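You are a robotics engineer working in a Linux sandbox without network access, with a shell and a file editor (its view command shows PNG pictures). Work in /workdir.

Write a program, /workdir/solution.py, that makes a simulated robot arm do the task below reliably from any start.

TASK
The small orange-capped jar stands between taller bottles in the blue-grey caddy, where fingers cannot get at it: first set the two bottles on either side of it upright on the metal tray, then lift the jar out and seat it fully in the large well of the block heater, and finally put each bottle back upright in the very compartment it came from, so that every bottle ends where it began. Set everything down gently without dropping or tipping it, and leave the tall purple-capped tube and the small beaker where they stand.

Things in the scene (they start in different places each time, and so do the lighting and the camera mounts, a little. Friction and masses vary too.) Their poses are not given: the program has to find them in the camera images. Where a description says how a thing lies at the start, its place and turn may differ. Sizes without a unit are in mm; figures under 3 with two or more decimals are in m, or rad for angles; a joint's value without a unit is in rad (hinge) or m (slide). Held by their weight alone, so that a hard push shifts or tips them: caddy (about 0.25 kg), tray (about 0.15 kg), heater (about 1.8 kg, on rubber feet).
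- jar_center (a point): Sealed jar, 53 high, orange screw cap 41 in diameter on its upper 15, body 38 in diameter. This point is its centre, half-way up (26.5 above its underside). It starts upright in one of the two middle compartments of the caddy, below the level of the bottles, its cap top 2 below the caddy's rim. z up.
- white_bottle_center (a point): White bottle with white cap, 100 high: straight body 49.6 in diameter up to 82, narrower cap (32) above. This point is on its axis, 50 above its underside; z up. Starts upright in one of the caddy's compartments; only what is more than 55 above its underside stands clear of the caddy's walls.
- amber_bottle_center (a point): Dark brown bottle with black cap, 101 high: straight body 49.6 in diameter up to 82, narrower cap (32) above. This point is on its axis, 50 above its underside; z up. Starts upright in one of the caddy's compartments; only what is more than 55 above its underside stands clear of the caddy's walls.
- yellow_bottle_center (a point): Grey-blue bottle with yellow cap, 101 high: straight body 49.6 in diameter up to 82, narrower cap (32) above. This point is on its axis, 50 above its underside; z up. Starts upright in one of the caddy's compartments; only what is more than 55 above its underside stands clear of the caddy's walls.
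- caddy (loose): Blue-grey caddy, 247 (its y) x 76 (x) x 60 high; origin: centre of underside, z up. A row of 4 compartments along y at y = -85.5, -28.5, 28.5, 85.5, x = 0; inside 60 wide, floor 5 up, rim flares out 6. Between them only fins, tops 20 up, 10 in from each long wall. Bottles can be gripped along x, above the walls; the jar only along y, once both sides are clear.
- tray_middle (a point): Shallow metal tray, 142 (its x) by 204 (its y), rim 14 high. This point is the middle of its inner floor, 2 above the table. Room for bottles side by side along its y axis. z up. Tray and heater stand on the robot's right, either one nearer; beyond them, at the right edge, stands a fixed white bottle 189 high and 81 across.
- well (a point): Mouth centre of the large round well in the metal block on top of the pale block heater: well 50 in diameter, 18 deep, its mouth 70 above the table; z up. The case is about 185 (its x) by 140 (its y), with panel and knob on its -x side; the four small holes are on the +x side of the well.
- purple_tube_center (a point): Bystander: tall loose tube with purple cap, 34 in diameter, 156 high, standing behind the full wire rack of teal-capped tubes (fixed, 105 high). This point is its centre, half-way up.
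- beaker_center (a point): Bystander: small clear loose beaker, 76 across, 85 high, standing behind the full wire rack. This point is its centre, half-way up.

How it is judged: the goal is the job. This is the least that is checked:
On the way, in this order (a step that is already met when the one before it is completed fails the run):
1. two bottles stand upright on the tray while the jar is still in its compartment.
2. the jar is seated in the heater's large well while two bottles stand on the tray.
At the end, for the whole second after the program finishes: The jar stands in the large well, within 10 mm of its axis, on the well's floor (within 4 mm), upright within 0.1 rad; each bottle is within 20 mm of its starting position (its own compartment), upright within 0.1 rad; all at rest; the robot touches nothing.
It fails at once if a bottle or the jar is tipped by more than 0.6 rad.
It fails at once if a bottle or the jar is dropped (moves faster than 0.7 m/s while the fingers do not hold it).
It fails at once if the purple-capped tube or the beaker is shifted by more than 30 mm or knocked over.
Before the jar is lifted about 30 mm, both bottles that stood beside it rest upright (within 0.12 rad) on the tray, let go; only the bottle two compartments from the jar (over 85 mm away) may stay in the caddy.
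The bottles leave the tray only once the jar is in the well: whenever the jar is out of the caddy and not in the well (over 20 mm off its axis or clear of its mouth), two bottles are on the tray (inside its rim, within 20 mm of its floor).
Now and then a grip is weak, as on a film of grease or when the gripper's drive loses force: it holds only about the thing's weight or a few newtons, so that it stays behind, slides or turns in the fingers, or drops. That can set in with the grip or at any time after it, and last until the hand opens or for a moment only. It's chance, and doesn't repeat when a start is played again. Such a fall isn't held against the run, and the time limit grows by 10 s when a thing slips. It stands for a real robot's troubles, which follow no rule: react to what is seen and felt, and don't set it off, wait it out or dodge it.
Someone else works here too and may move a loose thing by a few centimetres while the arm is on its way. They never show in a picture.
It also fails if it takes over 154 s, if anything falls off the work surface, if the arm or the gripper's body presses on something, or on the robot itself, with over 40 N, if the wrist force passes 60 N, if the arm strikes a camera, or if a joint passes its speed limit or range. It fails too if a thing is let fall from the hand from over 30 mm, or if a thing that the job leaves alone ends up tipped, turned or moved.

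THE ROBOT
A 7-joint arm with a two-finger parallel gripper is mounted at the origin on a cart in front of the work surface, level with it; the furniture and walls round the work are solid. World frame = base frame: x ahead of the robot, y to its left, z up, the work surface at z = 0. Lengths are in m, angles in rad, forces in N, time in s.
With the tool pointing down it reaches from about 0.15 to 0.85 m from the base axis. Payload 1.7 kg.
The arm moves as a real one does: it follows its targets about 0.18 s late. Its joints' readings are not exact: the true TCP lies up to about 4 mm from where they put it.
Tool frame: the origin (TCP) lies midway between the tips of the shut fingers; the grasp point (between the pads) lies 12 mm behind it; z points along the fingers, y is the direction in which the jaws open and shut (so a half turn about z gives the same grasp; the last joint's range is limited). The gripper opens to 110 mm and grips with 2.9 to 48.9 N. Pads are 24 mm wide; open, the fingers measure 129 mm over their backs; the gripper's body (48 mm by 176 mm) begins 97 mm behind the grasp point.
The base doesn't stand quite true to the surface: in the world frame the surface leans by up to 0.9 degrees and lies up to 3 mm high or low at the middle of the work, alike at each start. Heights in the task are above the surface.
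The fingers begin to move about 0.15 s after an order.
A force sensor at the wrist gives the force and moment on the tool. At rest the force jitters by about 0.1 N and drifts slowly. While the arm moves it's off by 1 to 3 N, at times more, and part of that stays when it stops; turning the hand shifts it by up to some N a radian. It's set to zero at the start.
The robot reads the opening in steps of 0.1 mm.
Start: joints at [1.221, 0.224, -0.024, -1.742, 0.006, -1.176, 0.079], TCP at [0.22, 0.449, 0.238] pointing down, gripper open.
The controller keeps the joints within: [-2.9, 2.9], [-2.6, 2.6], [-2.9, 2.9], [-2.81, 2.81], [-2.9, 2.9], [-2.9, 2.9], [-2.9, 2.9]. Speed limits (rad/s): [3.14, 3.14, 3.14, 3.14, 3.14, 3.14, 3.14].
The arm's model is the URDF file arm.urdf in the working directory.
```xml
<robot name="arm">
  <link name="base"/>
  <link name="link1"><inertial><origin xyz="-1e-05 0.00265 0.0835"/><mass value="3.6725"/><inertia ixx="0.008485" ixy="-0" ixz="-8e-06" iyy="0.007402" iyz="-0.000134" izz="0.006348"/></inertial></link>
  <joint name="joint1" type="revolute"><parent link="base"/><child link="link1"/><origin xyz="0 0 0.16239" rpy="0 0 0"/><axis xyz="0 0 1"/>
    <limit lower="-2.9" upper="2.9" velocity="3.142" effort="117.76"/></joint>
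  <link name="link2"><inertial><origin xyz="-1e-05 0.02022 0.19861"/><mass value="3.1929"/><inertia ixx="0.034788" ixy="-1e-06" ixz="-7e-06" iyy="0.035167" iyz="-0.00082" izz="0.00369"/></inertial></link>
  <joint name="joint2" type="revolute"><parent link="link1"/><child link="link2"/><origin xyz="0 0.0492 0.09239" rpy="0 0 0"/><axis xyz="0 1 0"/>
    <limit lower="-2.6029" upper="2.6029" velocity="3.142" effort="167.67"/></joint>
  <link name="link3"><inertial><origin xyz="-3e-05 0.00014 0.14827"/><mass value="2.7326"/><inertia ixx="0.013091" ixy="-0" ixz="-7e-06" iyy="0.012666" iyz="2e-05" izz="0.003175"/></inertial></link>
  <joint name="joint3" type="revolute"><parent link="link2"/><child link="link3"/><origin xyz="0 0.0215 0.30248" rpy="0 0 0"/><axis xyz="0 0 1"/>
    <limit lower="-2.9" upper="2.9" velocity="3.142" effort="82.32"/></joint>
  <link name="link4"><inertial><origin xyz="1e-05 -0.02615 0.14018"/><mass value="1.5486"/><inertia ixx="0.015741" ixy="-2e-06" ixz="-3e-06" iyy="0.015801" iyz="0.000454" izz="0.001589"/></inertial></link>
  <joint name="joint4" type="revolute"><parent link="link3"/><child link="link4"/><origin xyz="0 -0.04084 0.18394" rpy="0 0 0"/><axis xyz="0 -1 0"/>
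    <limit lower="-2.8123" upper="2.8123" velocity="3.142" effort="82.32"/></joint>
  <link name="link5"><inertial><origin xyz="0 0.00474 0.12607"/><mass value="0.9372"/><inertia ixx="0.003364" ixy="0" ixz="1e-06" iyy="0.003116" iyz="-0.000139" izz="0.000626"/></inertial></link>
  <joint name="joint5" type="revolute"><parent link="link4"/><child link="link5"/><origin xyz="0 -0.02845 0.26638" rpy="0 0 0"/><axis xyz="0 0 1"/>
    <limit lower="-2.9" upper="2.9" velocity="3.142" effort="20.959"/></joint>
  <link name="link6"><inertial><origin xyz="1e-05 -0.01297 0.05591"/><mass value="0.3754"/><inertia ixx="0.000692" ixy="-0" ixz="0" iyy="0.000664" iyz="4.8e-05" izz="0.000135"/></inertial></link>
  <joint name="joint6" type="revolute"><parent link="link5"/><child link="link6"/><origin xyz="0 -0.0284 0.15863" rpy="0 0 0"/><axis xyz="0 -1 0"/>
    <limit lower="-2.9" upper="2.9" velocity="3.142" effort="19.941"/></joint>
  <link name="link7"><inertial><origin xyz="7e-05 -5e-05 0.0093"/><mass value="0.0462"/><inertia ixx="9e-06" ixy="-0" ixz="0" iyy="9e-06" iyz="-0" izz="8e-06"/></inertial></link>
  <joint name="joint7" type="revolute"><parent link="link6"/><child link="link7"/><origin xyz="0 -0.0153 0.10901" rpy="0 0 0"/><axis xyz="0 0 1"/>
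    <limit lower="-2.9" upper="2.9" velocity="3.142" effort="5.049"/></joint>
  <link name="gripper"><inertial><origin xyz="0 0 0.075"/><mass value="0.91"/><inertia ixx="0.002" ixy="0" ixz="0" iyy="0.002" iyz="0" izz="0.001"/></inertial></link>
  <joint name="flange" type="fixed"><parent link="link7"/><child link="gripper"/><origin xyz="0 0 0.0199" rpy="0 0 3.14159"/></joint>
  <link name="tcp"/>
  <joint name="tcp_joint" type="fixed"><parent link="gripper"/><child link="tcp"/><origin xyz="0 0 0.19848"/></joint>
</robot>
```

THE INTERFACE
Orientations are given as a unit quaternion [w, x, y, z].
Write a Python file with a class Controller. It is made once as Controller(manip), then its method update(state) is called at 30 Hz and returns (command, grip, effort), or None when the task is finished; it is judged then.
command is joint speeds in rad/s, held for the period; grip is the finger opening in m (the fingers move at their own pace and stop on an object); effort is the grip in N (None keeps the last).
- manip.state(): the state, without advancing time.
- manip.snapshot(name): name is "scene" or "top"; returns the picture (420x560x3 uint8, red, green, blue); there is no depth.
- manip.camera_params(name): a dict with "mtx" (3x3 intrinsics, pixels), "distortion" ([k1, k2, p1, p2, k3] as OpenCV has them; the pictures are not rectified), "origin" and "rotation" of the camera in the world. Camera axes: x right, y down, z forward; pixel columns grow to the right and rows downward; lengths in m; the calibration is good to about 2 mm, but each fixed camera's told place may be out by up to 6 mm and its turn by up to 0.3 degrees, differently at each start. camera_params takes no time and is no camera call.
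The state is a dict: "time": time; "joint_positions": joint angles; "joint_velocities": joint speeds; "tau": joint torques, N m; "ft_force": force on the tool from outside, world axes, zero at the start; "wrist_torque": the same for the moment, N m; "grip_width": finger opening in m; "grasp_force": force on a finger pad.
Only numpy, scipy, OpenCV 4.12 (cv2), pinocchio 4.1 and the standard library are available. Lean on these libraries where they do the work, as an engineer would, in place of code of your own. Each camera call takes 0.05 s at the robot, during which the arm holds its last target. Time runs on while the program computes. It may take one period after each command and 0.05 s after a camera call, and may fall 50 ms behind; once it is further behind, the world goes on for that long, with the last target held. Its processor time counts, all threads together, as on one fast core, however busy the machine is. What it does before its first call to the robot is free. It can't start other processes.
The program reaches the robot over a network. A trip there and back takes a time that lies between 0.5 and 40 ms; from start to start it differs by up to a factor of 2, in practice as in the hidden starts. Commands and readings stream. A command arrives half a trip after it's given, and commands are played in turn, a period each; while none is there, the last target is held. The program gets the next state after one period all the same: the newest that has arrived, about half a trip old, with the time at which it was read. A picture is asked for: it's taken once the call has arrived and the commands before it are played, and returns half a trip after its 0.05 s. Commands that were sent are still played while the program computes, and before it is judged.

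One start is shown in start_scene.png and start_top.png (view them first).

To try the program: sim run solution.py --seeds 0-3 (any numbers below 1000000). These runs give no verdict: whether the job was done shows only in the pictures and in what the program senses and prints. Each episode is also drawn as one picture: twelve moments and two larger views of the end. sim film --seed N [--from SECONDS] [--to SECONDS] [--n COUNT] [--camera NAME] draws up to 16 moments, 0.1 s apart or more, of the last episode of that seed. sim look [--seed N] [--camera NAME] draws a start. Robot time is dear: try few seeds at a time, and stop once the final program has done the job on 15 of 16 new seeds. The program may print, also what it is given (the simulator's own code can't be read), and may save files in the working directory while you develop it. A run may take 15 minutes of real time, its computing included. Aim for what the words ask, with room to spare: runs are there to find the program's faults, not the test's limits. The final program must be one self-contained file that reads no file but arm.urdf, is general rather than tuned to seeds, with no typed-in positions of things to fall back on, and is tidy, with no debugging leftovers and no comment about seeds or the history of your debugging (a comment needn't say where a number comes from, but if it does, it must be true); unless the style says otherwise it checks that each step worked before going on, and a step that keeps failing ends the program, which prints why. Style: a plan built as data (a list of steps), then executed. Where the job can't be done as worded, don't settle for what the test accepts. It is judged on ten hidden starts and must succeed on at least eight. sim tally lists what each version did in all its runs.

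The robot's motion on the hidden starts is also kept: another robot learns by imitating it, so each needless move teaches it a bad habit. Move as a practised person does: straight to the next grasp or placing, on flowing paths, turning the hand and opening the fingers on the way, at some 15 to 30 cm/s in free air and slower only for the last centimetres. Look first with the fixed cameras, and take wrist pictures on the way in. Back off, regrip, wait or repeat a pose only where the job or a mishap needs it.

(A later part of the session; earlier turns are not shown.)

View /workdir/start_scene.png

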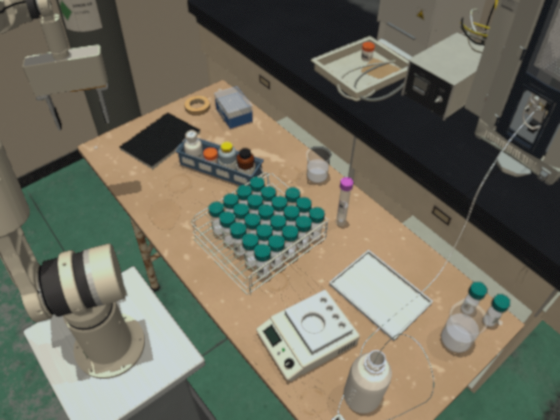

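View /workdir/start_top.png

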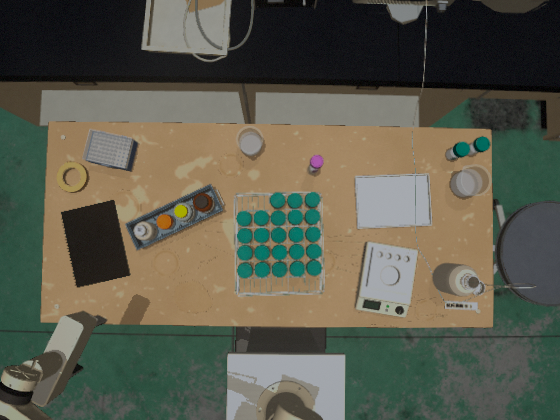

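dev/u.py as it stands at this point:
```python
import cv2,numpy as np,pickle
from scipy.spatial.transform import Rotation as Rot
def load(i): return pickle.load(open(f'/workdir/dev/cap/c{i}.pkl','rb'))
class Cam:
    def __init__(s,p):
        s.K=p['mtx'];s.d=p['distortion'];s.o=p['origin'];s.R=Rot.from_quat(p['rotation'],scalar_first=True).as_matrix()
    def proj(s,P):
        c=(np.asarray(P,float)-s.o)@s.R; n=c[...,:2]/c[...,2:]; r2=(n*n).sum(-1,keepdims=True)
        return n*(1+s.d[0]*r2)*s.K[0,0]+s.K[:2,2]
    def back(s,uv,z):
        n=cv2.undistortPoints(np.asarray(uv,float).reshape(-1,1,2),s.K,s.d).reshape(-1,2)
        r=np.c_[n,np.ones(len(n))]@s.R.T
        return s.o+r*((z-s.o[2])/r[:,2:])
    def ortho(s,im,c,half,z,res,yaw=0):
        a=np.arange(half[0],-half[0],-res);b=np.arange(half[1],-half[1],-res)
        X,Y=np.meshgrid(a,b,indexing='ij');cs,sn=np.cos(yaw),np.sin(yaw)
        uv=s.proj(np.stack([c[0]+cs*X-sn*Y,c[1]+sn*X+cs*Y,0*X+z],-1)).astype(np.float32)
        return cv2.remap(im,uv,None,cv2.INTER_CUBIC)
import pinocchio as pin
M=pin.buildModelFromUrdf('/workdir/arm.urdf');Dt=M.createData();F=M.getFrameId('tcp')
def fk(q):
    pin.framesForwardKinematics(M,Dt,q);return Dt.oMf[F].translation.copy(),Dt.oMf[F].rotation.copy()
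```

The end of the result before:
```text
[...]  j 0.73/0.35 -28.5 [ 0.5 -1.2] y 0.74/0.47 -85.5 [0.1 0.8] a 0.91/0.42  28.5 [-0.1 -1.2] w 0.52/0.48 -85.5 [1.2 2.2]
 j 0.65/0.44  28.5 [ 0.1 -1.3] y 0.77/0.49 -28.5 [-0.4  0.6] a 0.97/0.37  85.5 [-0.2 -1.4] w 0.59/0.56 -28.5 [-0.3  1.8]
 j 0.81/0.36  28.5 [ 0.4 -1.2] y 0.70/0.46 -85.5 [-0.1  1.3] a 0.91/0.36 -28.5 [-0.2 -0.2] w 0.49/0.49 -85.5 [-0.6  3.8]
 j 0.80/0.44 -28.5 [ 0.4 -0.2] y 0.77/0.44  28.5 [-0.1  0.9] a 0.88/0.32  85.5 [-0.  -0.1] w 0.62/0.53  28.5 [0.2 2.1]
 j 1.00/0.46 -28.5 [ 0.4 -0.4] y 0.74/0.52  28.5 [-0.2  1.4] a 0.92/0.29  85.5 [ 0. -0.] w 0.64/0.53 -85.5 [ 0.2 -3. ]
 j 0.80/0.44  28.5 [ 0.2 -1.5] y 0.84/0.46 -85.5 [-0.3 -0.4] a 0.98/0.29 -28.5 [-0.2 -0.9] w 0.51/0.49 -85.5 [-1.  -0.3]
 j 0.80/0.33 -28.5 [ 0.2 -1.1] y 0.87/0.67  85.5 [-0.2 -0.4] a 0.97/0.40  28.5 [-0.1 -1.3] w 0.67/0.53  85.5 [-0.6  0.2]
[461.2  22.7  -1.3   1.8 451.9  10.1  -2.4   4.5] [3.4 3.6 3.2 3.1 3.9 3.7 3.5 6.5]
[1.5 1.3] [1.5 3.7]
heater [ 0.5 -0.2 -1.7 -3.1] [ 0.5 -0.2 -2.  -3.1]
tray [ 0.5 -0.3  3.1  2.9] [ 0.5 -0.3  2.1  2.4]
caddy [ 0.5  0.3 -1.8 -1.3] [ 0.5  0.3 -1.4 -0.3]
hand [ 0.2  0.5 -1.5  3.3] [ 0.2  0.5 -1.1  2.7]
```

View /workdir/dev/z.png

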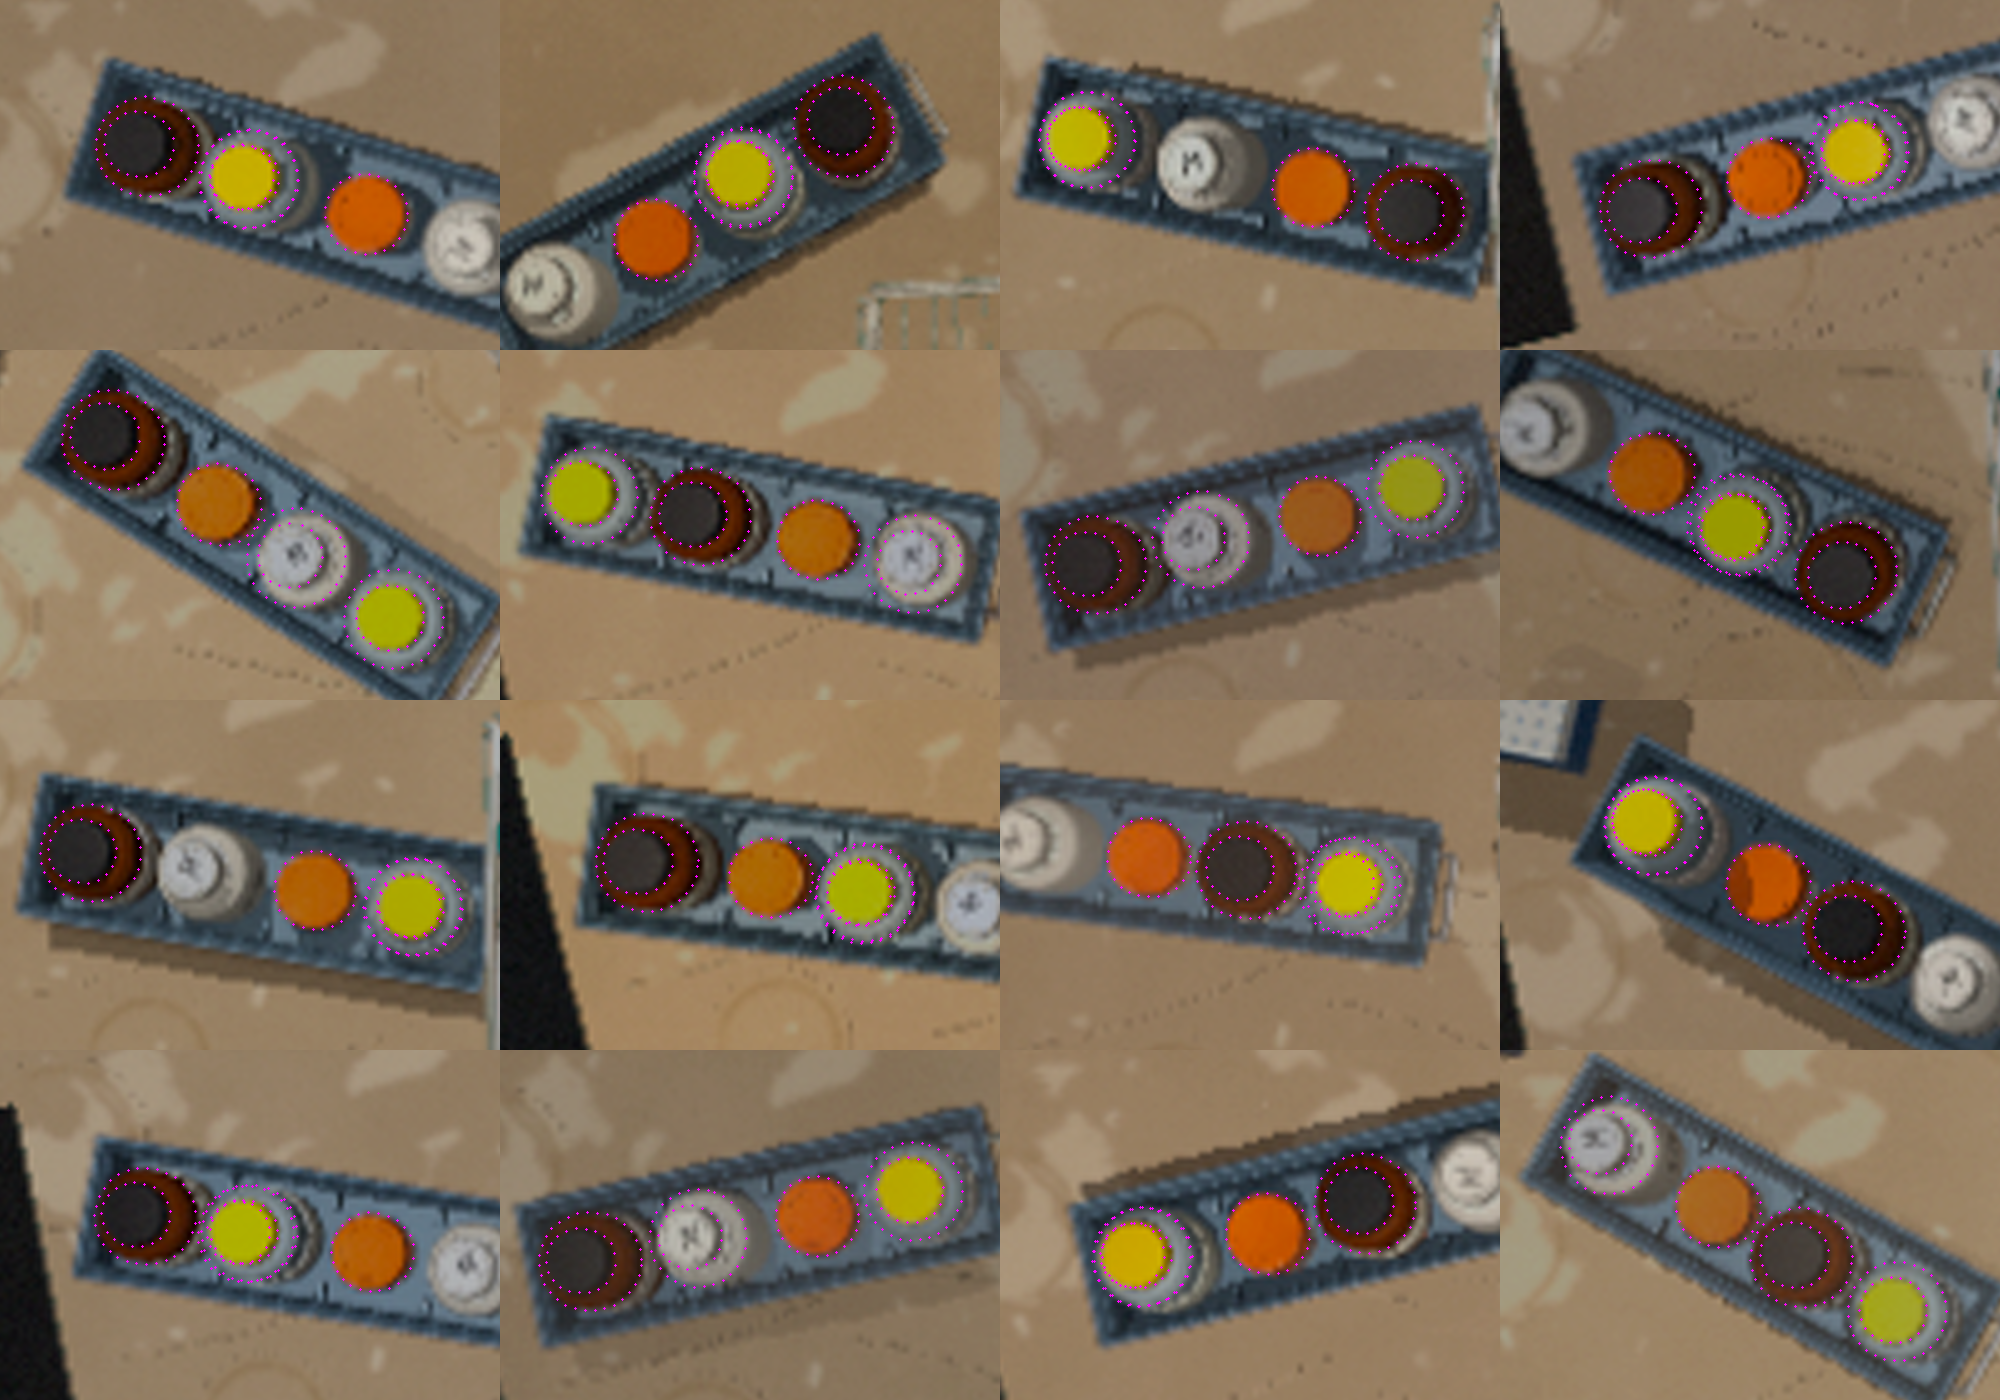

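```bash
cd /workdir/dev; cat > ctl1.py <<'E'
import pinocchio as pin
DT = 1 / 30
class Arm:
    def __init__(self):
        self.model = pin.buildModelFromUrdf("arm.urdf")
        self.data = self.model.createData()
        self.tcp = self.model.getFrameId("tcp")
    def pose(self, q):
        pin.framesForwardKinematics(self.model, self.data, q)
        f = self.data.oMf[self.tcp]
        return np.r_[f.translation, np.arctan2(f.rotation[1, 1], f.rotation[0, 1])]
    def solve(self, pose, q):
        goal = turn(pose[3]) @ np.array([[0, 1, 0], [1, 0, 0], [0, 0, -1.]])
        q = q.copy(); free = [0, 1, 3, 4, 5, 6]
        for _ in range(3):
            J = pin.computeFrameJacobian(self.model, self.data, q, self.tcp, pin.LOCAL_WORLD_ALIGNED)
            f = pin.updateFramePlacement(self.model, self.data, self.tcp)
            q[free] += np.linalg.solve(J[:, free], np.r_[pose[:3] - f.translation, pin.log3(goal @ f.rotation.T)])
        return q

def route(a, b, free, cruise):
    t = np.linspace(0, 1, 30)[:, None]
    d = np.r_[b[:2] - a[:2], 0]; L = np.linalg.norm(d); leg = d * min(.1 / L, .5)
    up, down = np.r_[a[:2], cruise], np.r_[b[:2], cruise]
    bez = lambda p, c, q: (1 - t) ** 2 * p + 2 * t * (1 - t) * c + t * t * q
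    first = [a[:3], *bez(np.r_[a[:2], max(free, a[2])], up, up + leg)] if a[2] < cruise else [a[:3]]
    pts = np.vstack([*first, bez(down - leg, down, np.r_[b[:2], free]), b[:3]])
    s = np.r_[0, np.cumsum(np.linalg.norm(np.diff(pts, axis=0), axis=1))]
    S = np.linspace(0, s[-1], int(s[-1] / .002) + 2)
    pts = np.column_stack([np.interp(S, s, c) for c in pts.T])
    from scipy.ndimage import gaussian_filter1d
    u = np.clip(np.linalg.norm(pts[:, :2] - a[:2], axis=1) / L, 0, 1)
    yaw = a[3] + (b[3] - a[3]) * u * u * (3 - 2 * u)
    k = np.linalg.norm(np.gradient(np.gradient(gaussian_filter1d(pts,3,axis=0,mode='nearest'), S, axis=0), S, axis=0), axis=1)
    v = np.minimum(.28, np.sqrt(.7 / (k + 1e-6)))
    v[S[-1] - S < .012] = .05; v[-1] = 0.01
    for i in range(len(S) - 2, -1, -1): v[i] = min(v[i], np.sqrt(v[i + 1] ** 2 + 2 * .5 * S[1]))
    return S, np.c_[pts, yaw], v

class Controller:
    def __init__(self, manip):
        self.manip, self.arm = manip, Arm()
        self.q = None; self.grip = .11; self.run = self.main(); self.sight = []
    def update(self, state):
        self.state = state
        if self.q is None:
            self.q = state['joint_positions'].copy(); self.aim = self.arm.pose(self.q)
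        try: next(self.run)
        except StopIteration: return None
        q = self.arm.solve(self.aim, self.q); v = np.clip((q - self.q) / DT, -2.5, 2.5); self.q = self.q + v * DT
        return v, self.grip, 25.
    def pic(self, c): return Picture(Camera(self.manip.camera_params(c)), self.manip.snapshot(c))
    def look(self):
        top = self.pic('top'); self.pic('scene')
        p = self.arm.pose(self.state['joint_positions'])
        q, sup, _ = top.fit(SH['hand'], top.search(SH['hand'], p, .018)[1], (0, 1))
        print('%.1f hand' % self.state['time'], p.round(3), ((q - p)[:2] * 1e3).round(1), round(sup, 2))
        if sup > .3: self.sight.append((p[:2], (q - p)[:2]))
        return top
    def fix(self, p):
        w = np.array([1 / (.1 ** 2 + ((a - p[:2]) ** 2).sum()) for a, _ in self.sight])
        return p - np.r_[w @ np.array([b for _, b in self.sight]) / w.sum(), 0, 0]
    def go(self, b, hang):
        S, P, V = route(self.aim, b, .097 + hang, (.185 if max(self.aim[0], b[0]) > .56 else .14) + hang)
        s = v = 0; seen = False
        while s < S[-1]:
            v = min(v + .6 * DT, np.interp(s, S, V)); s += v * DT
            self.aim = np.array([np.interp(s, S, c) for c in P.T])
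            if not seen and np.linalg.norm(self.aim[:2] - b[:2]) < .005:
                seen = True; self.pic('scene')
            yield
    def wait(self, t):
        for _ in range(round(t / DT)): yield
    def pick(self, p, w):
        self.grip = w + .026
        yield from self.go(self.fix(p), 0)
        yield from self.wait(.15)
        self.grip = 0
        yield from self.wait(.2)
        self.retrack(self.look())
        yield from self.wait(.3)
        print('  grip', self.state['grip_width'], self.state['grasp_force'], self.state['ft_force'].round(1))
    def put(self, p, hang, w):
        yield from self.go(self.fix(p) + [0, 0, .008, 0], hang)
        F = []
        for i in range(60):
            self.aim = self.aim - [0, 0, .015 * DT, 0]; F.append(self.state['ft_force'][2])
            if i > 6 and F[-1] - F[-5] > 2.5: break
            yield
        m = self.arm.pose(self.state['joint_positions'])
        print('  touch', m.round(4), 'dz %.1f' % ((m[2] - p[2]) * 1e3), i)
        self.aim[2] = m[2]; self.grip = w + .026
        yield from self.wait(.25)
        self.retrack(self.look())
        yield from self.wait(.2)
    def retrack(self, top):
        for n in (['caddy'] if self.aim[1] < 0 else ['tray', 'heater']):
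            q, sup, _ = top.fit(SH[n], top.search(SH[n], self.P[n], .06, (-.2, -.1, 0, .1, .2))[1])
            if np.linalg.norm((q - self.P[n])[:2]) > .002: print('  MOVED', n, ((q - self.P[n]) * 1e3).round(1), sup)
            self.P[n] = q
    def main(self):
        top = self.look(); P = self.P = {}
        m=cv2.blur(((top.rgb[...,0]>.6)&(top.rgb[...,2]<.3*top.rgb[...,0])&(top.rgb[...,1]<.75*top.rgb[...,0])).astype(np.float32),(13,13));m[:115]=0
        v,u=np.unravel_index(m.argmax(),m.shape);j=top.camera.at_height([u,v],.058)[0]
        P['caddy']=top.fit(SH['caddy'],top.search(SH['caddy'],np.r_[j[:2],0,0],.045,np.arange(-.7,.71,.05))[1])[0]
        for n in ('tray','heater'):
            P[n]=top.fit(SH[n],max((top.search(SH[n],np.array([x,-.24,0,0]),.1,(-.15,-.05,.05,.15)) for x in (.4,.62)),key=lambda a:a[0])[1])[0]
        print(P)
        yj=np.sign(((j-P['caddy'][:3])@turn(P['caddy'][3]))[1])*.0285
        at=lambda n,y,z,a=0:np.r_[place(np.array([0,y,z]),P[n]),P[n][3]+a]
        for y,t in ((yj-.057,-.04),(yj+.057,.04)):
            yield from self.pick(at('caddy',y,.070),.05)
            yield from self.put(at('tray',t,.067),.065,.05)
        yield from self.pick(at('caddy',yj,.036,-np.pi/2),.041)
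        w=at('heater',0,.083);w[3]=-.9
        yield from self.put(w,.031,.041)
        for y,t in ((yj+.057,.04),(yj-.057,-.04)):
            yield from self.pick(at('tray',t,.067),.05)
            yield from self.put(at('caddy',y,.070),.065,.05)
        for i in range(20):
            self.aim=self.aim+[0,0,.004,0]; yield
        yield from self.wait(.3)
        self.look()
E
cat > rec_tail.py <<'E'

import pickle as _pk, time as _tm, os as _os
_Inner = Controller
class _Tap:
    def __init__(s, m, log): s.m, s.log = m, log
    def state(s): return s.m.state()
    def camera_params(s, c): return s.m.camera_params(c)
    def snapshot(s, c):
        im = s.m.snapshot(c); s.log['pics'].append((c, len(s.log['t']), s.m.state(), im)); return im
class Controller:
    def __init__(s, m):
        s.log = {'pics': [], 't': []}; s.c = _Inner(_Tap(m, s.log)); s.m = m
        s.log['params'] = {c: m.camera_params(c) for c in ('top', 'scene')}
        s.f = '/workdir/dev/log/%d.pkl' % (_tm.time() * 1000); s.fh = None; s.np = 0
    def update(s, st):
        t = _tm.process_time(); out = s.c.update(st)
        if s.fh is None:
            s.fh = open(s.f, 'wb'); _pk.dump(s.log['params'], s.fh); print('log', s.f)
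        row = (st, out, s.c.aim.copy(), _tm.process_time() - t); s.log['t'].append(0)
        _pk.dump((row, s.log['pics']), s.fh); s.fh.flush(); s.log['pics'].clear()
        return out
E
cat >> u.py <<'E'
import glob
def logs(): return sorted(glob.glob('/workdir/dev/log/*.pkl'))
def readlog(f):
    fh=open(f,'rb');L={'params':pickle.load(fh),'pics':[]};rows=[]
    try:
        while 1:
            r,p=pickle.load(fh);rows.append(r);L['pics']+=p
    except (EOFError,pickle.UnpicklingError): pass
    for k in rows[0][0]: L[k]=np.array([r[0][k] for r in rows])
    L['aim']=np.array([r[2] for r in rows]);L['cpu']=np.array([r[3] for r in rows]);L['cmd']=[r[1] for r in rows]
    L['pos']=np.array([fk(q)[0] for q in L['joint_positions']]);return L
E
mkdir -p log; cat vis.py ctl1.py rec_tail.py > v1.py; cd ..; time sim run dev/v1.py --seeds 0-1; python3 -c "import matplotlib"
```

```text
seed 0: ran (45.98 s, 0.72 s of it while the program computed)
  peaks (forces smoothed over 0.04 s; joint_speed as a share of its limit): {'wrist_N': 16.88, 'joint_speed': 0.68}
  printed:
    0.0 hand [ 0.22   0.449  0.238 -0.455] [3.5 3.1] 0.47
    {'caddy': array([ 0.52517734,  0.264697  ,  0.        , -0.29455946]), 'tray': array([ 0.68054825, -0.21771768,  0.        , -0.04966777]), 'heater': array([ 0.44137167, -0.20650187,  0.        ,  0.07780036])}
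    log /workdir/dev/log/1799219911819.pkl
    3.3 hand [ 0.497  0.18   0.071 -0.294] [2.4 2.6] 0.58
      grip 0.049131 24.991291165351868 [-1.3  0.2  3.1]
      touch [ 0.6764 -0.2605  0.0706 -0.0485] dz 3.6 17
    8.2 hand [ 0.677 -0.261  0.07  -0.049] [1.7 1.7] 0.39
    12.3 hand [ 0.531  0.289  0.071 -0.295] [2.8 2.7] 0.61
      grip 0.049131 25.002110302448273 [-1.2  0.4  2.7]
      touch [ 0.681  -0.1797  0.0704 -0.05  ] dz 3.4 17
    17.2 hand [ 0.681 -0.18   0.07  -0.05 ] [1.9 2.8] 0.39
    21.0 hand [ 0.515  0.235  0.037 -1.865] [2.9 2.2] 0.74
      grip 0.040479 24.999928772449493 [ 2.4 -3.6  3.7]
      touch [ 0.4395 -0.209   0.0835 -0.9001] dz 0.5 22
    25.6 hand [ 0.44  -0.209  0.083 -0.9  ] [2.4 2.7] 0.5
    28.5 hand [ 0.681 -0.18   0.068 -0.049] [2.1 2.6] 0.39
      grip 0.049131 24.99916523694992 [-1.9  0.5  2.1]
      touch [ 0.531   0.2895  0.0682 -0.295 ] dz -1.8 27
    33.7 hand [ 0.531  0.29   0.068 -0.295] [2.7 2.8] 0.6
    37.9 hand [ 0.677 -0.26   0.068 -0.049] [1.7 1.4] 0.37
      grip 0.049131 25.000515282154083 [-1.3  0.5  1.5]
      touch [ 0.498   0.1804  0.0679 -0.2941] dz -2.1 28
    43.1 hand [ 0.498  0.181  0.068 -0.294] [2.3 2.6] 0.59
    44.5 hand [ 0.498  0.181  0.147 -0.294] [2.5 2.5] 0.61
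seed 1: ran (48.4 s, 0.72 s of it while the program computed)
  peaks (forces smoothed over 0.04 s; joint_speed as a share of its limit): {'wrist_N': 24.31, 'joint_speed': 0.46}
  printed:
    0.0 hand [ 0.22   0.449  0.238 -0.455] [-4.9  6.2] 0.58
    {'caddy': array([0.61189194, 0.2327638 , 0.        , 0.48341172]), 'tray': array([ 0.37734227, -0.23680588,  0.        ,  0.09004958]), 'heater': array([ 0.63054137, -0.29513079,  0.        ,  0.20330469])}
    log /workdir/dev/log/1799219911819.pkl
    3.6 hand [0.63  0.202 0.071 0.484] [-5.7  8.1] 0.79
      grip 0.049131 24.99781608581543 [1.2 2.7 2. ]
      touch [ 0.3866 -0.2845  0.0677  0.0901] dz 0.7 22
    9.0 hand [ 0.387 -0.284  0.067  0.09 ] [-3.9  9.3] 0.45
    13.2 hand [0.578 0.301 0.071 0.483] [-5.7  7.6] 0.62
      grip 0.049131 24.998465180397034 [0.9 2.9 2.5]
      touch [ 0.3782 -0.2063  0.0679  0.0902] dz 0.9 22
    18.5 hand [ 0.378 -0.206  0.068  0.09 ] [-4.3  9.4] 0.44
    22.6 hand [ 0.605  0.251  0.037 -1.087] [-5.8  8.1] 0.56
      grip 0.040479 24.992327392101288 [-1.9  0.3  3. ]
      touch [ 0.6354 -0.3043  0.0848 -0.9   ] dz 1.8 20
    27.6 hand [ 0.636 -0.304  0.084 -0.9  ] [-4.9 10.1] 0.42
    30.7 hand [ 0.379 -0.206  0.068  0.09 ] [-4.3  9.3] 0.46
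      grip 0.049131 25.005166232585907 [0.7 1.4 3.7]
      touch [0.578  0.3008 0.0704 0.4833] dz 0.4 23
    35.9 hand [0.578 0.301 0.07  0.483] [-5.8  7.6] 0.62
    40.3 hand [ 0.386 -0.286  0.068  0.09 ] [-3.9  9.5] 0.5
      grip 0.049131 25.00290960073471 [0.3 1.8 4.1]
      touch [0.6311 0.1994 0.0708 0.4827] dz 0.8 22
    45.5 hand [0.631 0.199 0.071 0.483] [-5.9  8.2] 0.77
    46.9 hand [0.631 0.2   0.15  0.483] [-5.9  7.7] 0.64
seed 0 drawn, picture: /workdir/pics/film_26_0.png
seed 1 drawn, picture: /workdir/pics/film_26_1.png
2 run

real	0m58.858s
user	0m0.024s
sys	0m0.012s
Traceback (most recent call last):
  File "<string>", line 1, in <module>
    import matplotlib
ModuleNotFoundError: No module named 'matplotlib'
```

View /workdir/pics/film_26_0.png

```bash
cd /workdir/dev; ls -la log; cat >> u.py <<'E'
def plot(t,rows,f='z.png',W=1900,H=210):
    cols=[(200,0,0),(0,150,0),(0,0,220),(0,0,0),(200,0,200),(0,160,200)];out=[]
    for name,Y in rows:
        Y=np.asarray(Y,float).reshape(len(t),-1);im=np.full((H,W,3),255,np.uint8);lo,hi=Y.min(),Y.max()+1e-9
        X=(t-t[0])/(t[-1]-t[0])*(W-70)+65
        for s in np.arange(np.ceil(t[0]),t[-1],1):
            x=int((s-t[0])/(t[-1]-t[0])*(W-70)+65);cv2.line(im,(x,0),(x,H),(225,225,225));cv2.putText(im,'%d'%s,(x,H-2),0,.35,(0,0,0))
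        for v in np.linspace(lo,hi,5):
            y=int(H-15-(v-lo)/(hi-lo)*(H-30));cv2.line(im,(65,y),(W,y),(225,225,225));cv2.putText(im,'%.3g'%v,(0,y),0,.45,(0,0,0))
        for k in range(Y.shape[1]): cv2.polylines(im,[np.c_[X,H-15-(Y[:,k]-lo)/(hi-lo)*(H-30)].astype(np.int32)],False,cols[k],1,cv2.LINE_AA)
        cv2.putText(im,name,(70,14),0,.5,(0,0,0));out.append(im)
    cv2.imwrite(f,np.vstack(out))
E
python3 -c "
from u import *
L=readlog(logs()[-1]);k=L['time']<19;t=L['time'][k]
v=np.linalg.norm(np.gradient(L['pos'],L['time'],axis=0),axis=1)
plot(t,[('z',np.c_[L['pos'][k,2],L['aim'][k,2]]),('err',(L['pos']-L['aim'][:,:3])[k]),('v',v[k]),('F',np.clip(L['ft_force'][k],-6,8)),('T',L['wrist_torque'][k]),('w',L['grip_width'][k]),('g',L['grasp_force'][k]),('dt',np.diff(L['time'],prepend=0)[k])])
# lag kernel
from scipy.optimize import nnls
a=np.diff(L['aim'][:,:3],axis=0);p=np.diff(L['pos'],axis=0);dt=np.diff(L['time']);n=20
ok=[i for i in range(n,len(a)) if dt[i-n:i+1].max()<.05]
X=np.vstack([a[i-n+1:i+1][::-1].T for i in ok]);y=np.hstack([p[i]/dt[i]/30 for i in ok]);h=nnls(X,y)[0];print(h.round(3),h.sum(),h@np.arange(n)/30)
for c,i,s,im in L['pics'][:12]: print(c,L['time'][i],s['time'],L['time'][i+1],L['cpu'][i])
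"
```

View /workdir/dev/z.png

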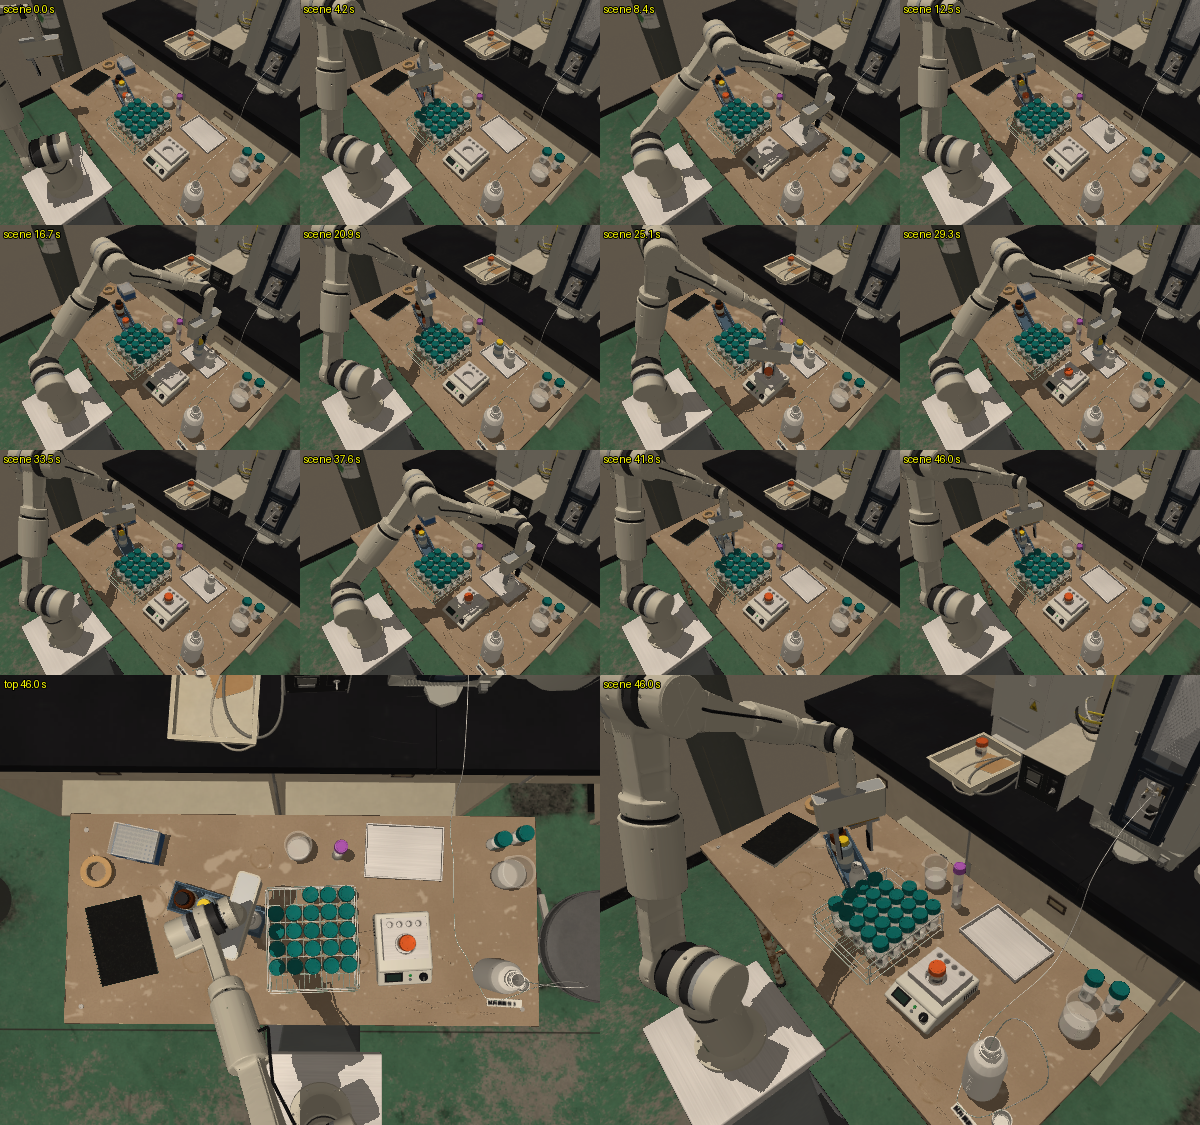

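```text
total 24476
drwxr-xr-x 2 agent agent     4096 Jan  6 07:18 .
drwxr-xr-x 4 agent agent     4096 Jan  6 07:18 ..
-rw-r--r-- 1 agent agent 25051888 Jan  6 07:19 1799219911819.pkl
Traceback (most recent call last):
  File "<string>", line 3, in <module>
    L=readlog(logs()[-1]);k=L['time']<19;t=L['time'][k]
  File "/workdir/dev/u.py", line 29, in readlog
    r,p=pickle.load(fh);rows.append(r);L['pics']+=p
        ~~~~~~~~~~~^^^^
TypeError: 'numpy.dtypes.UInt8DType' object does not support item assignment
```

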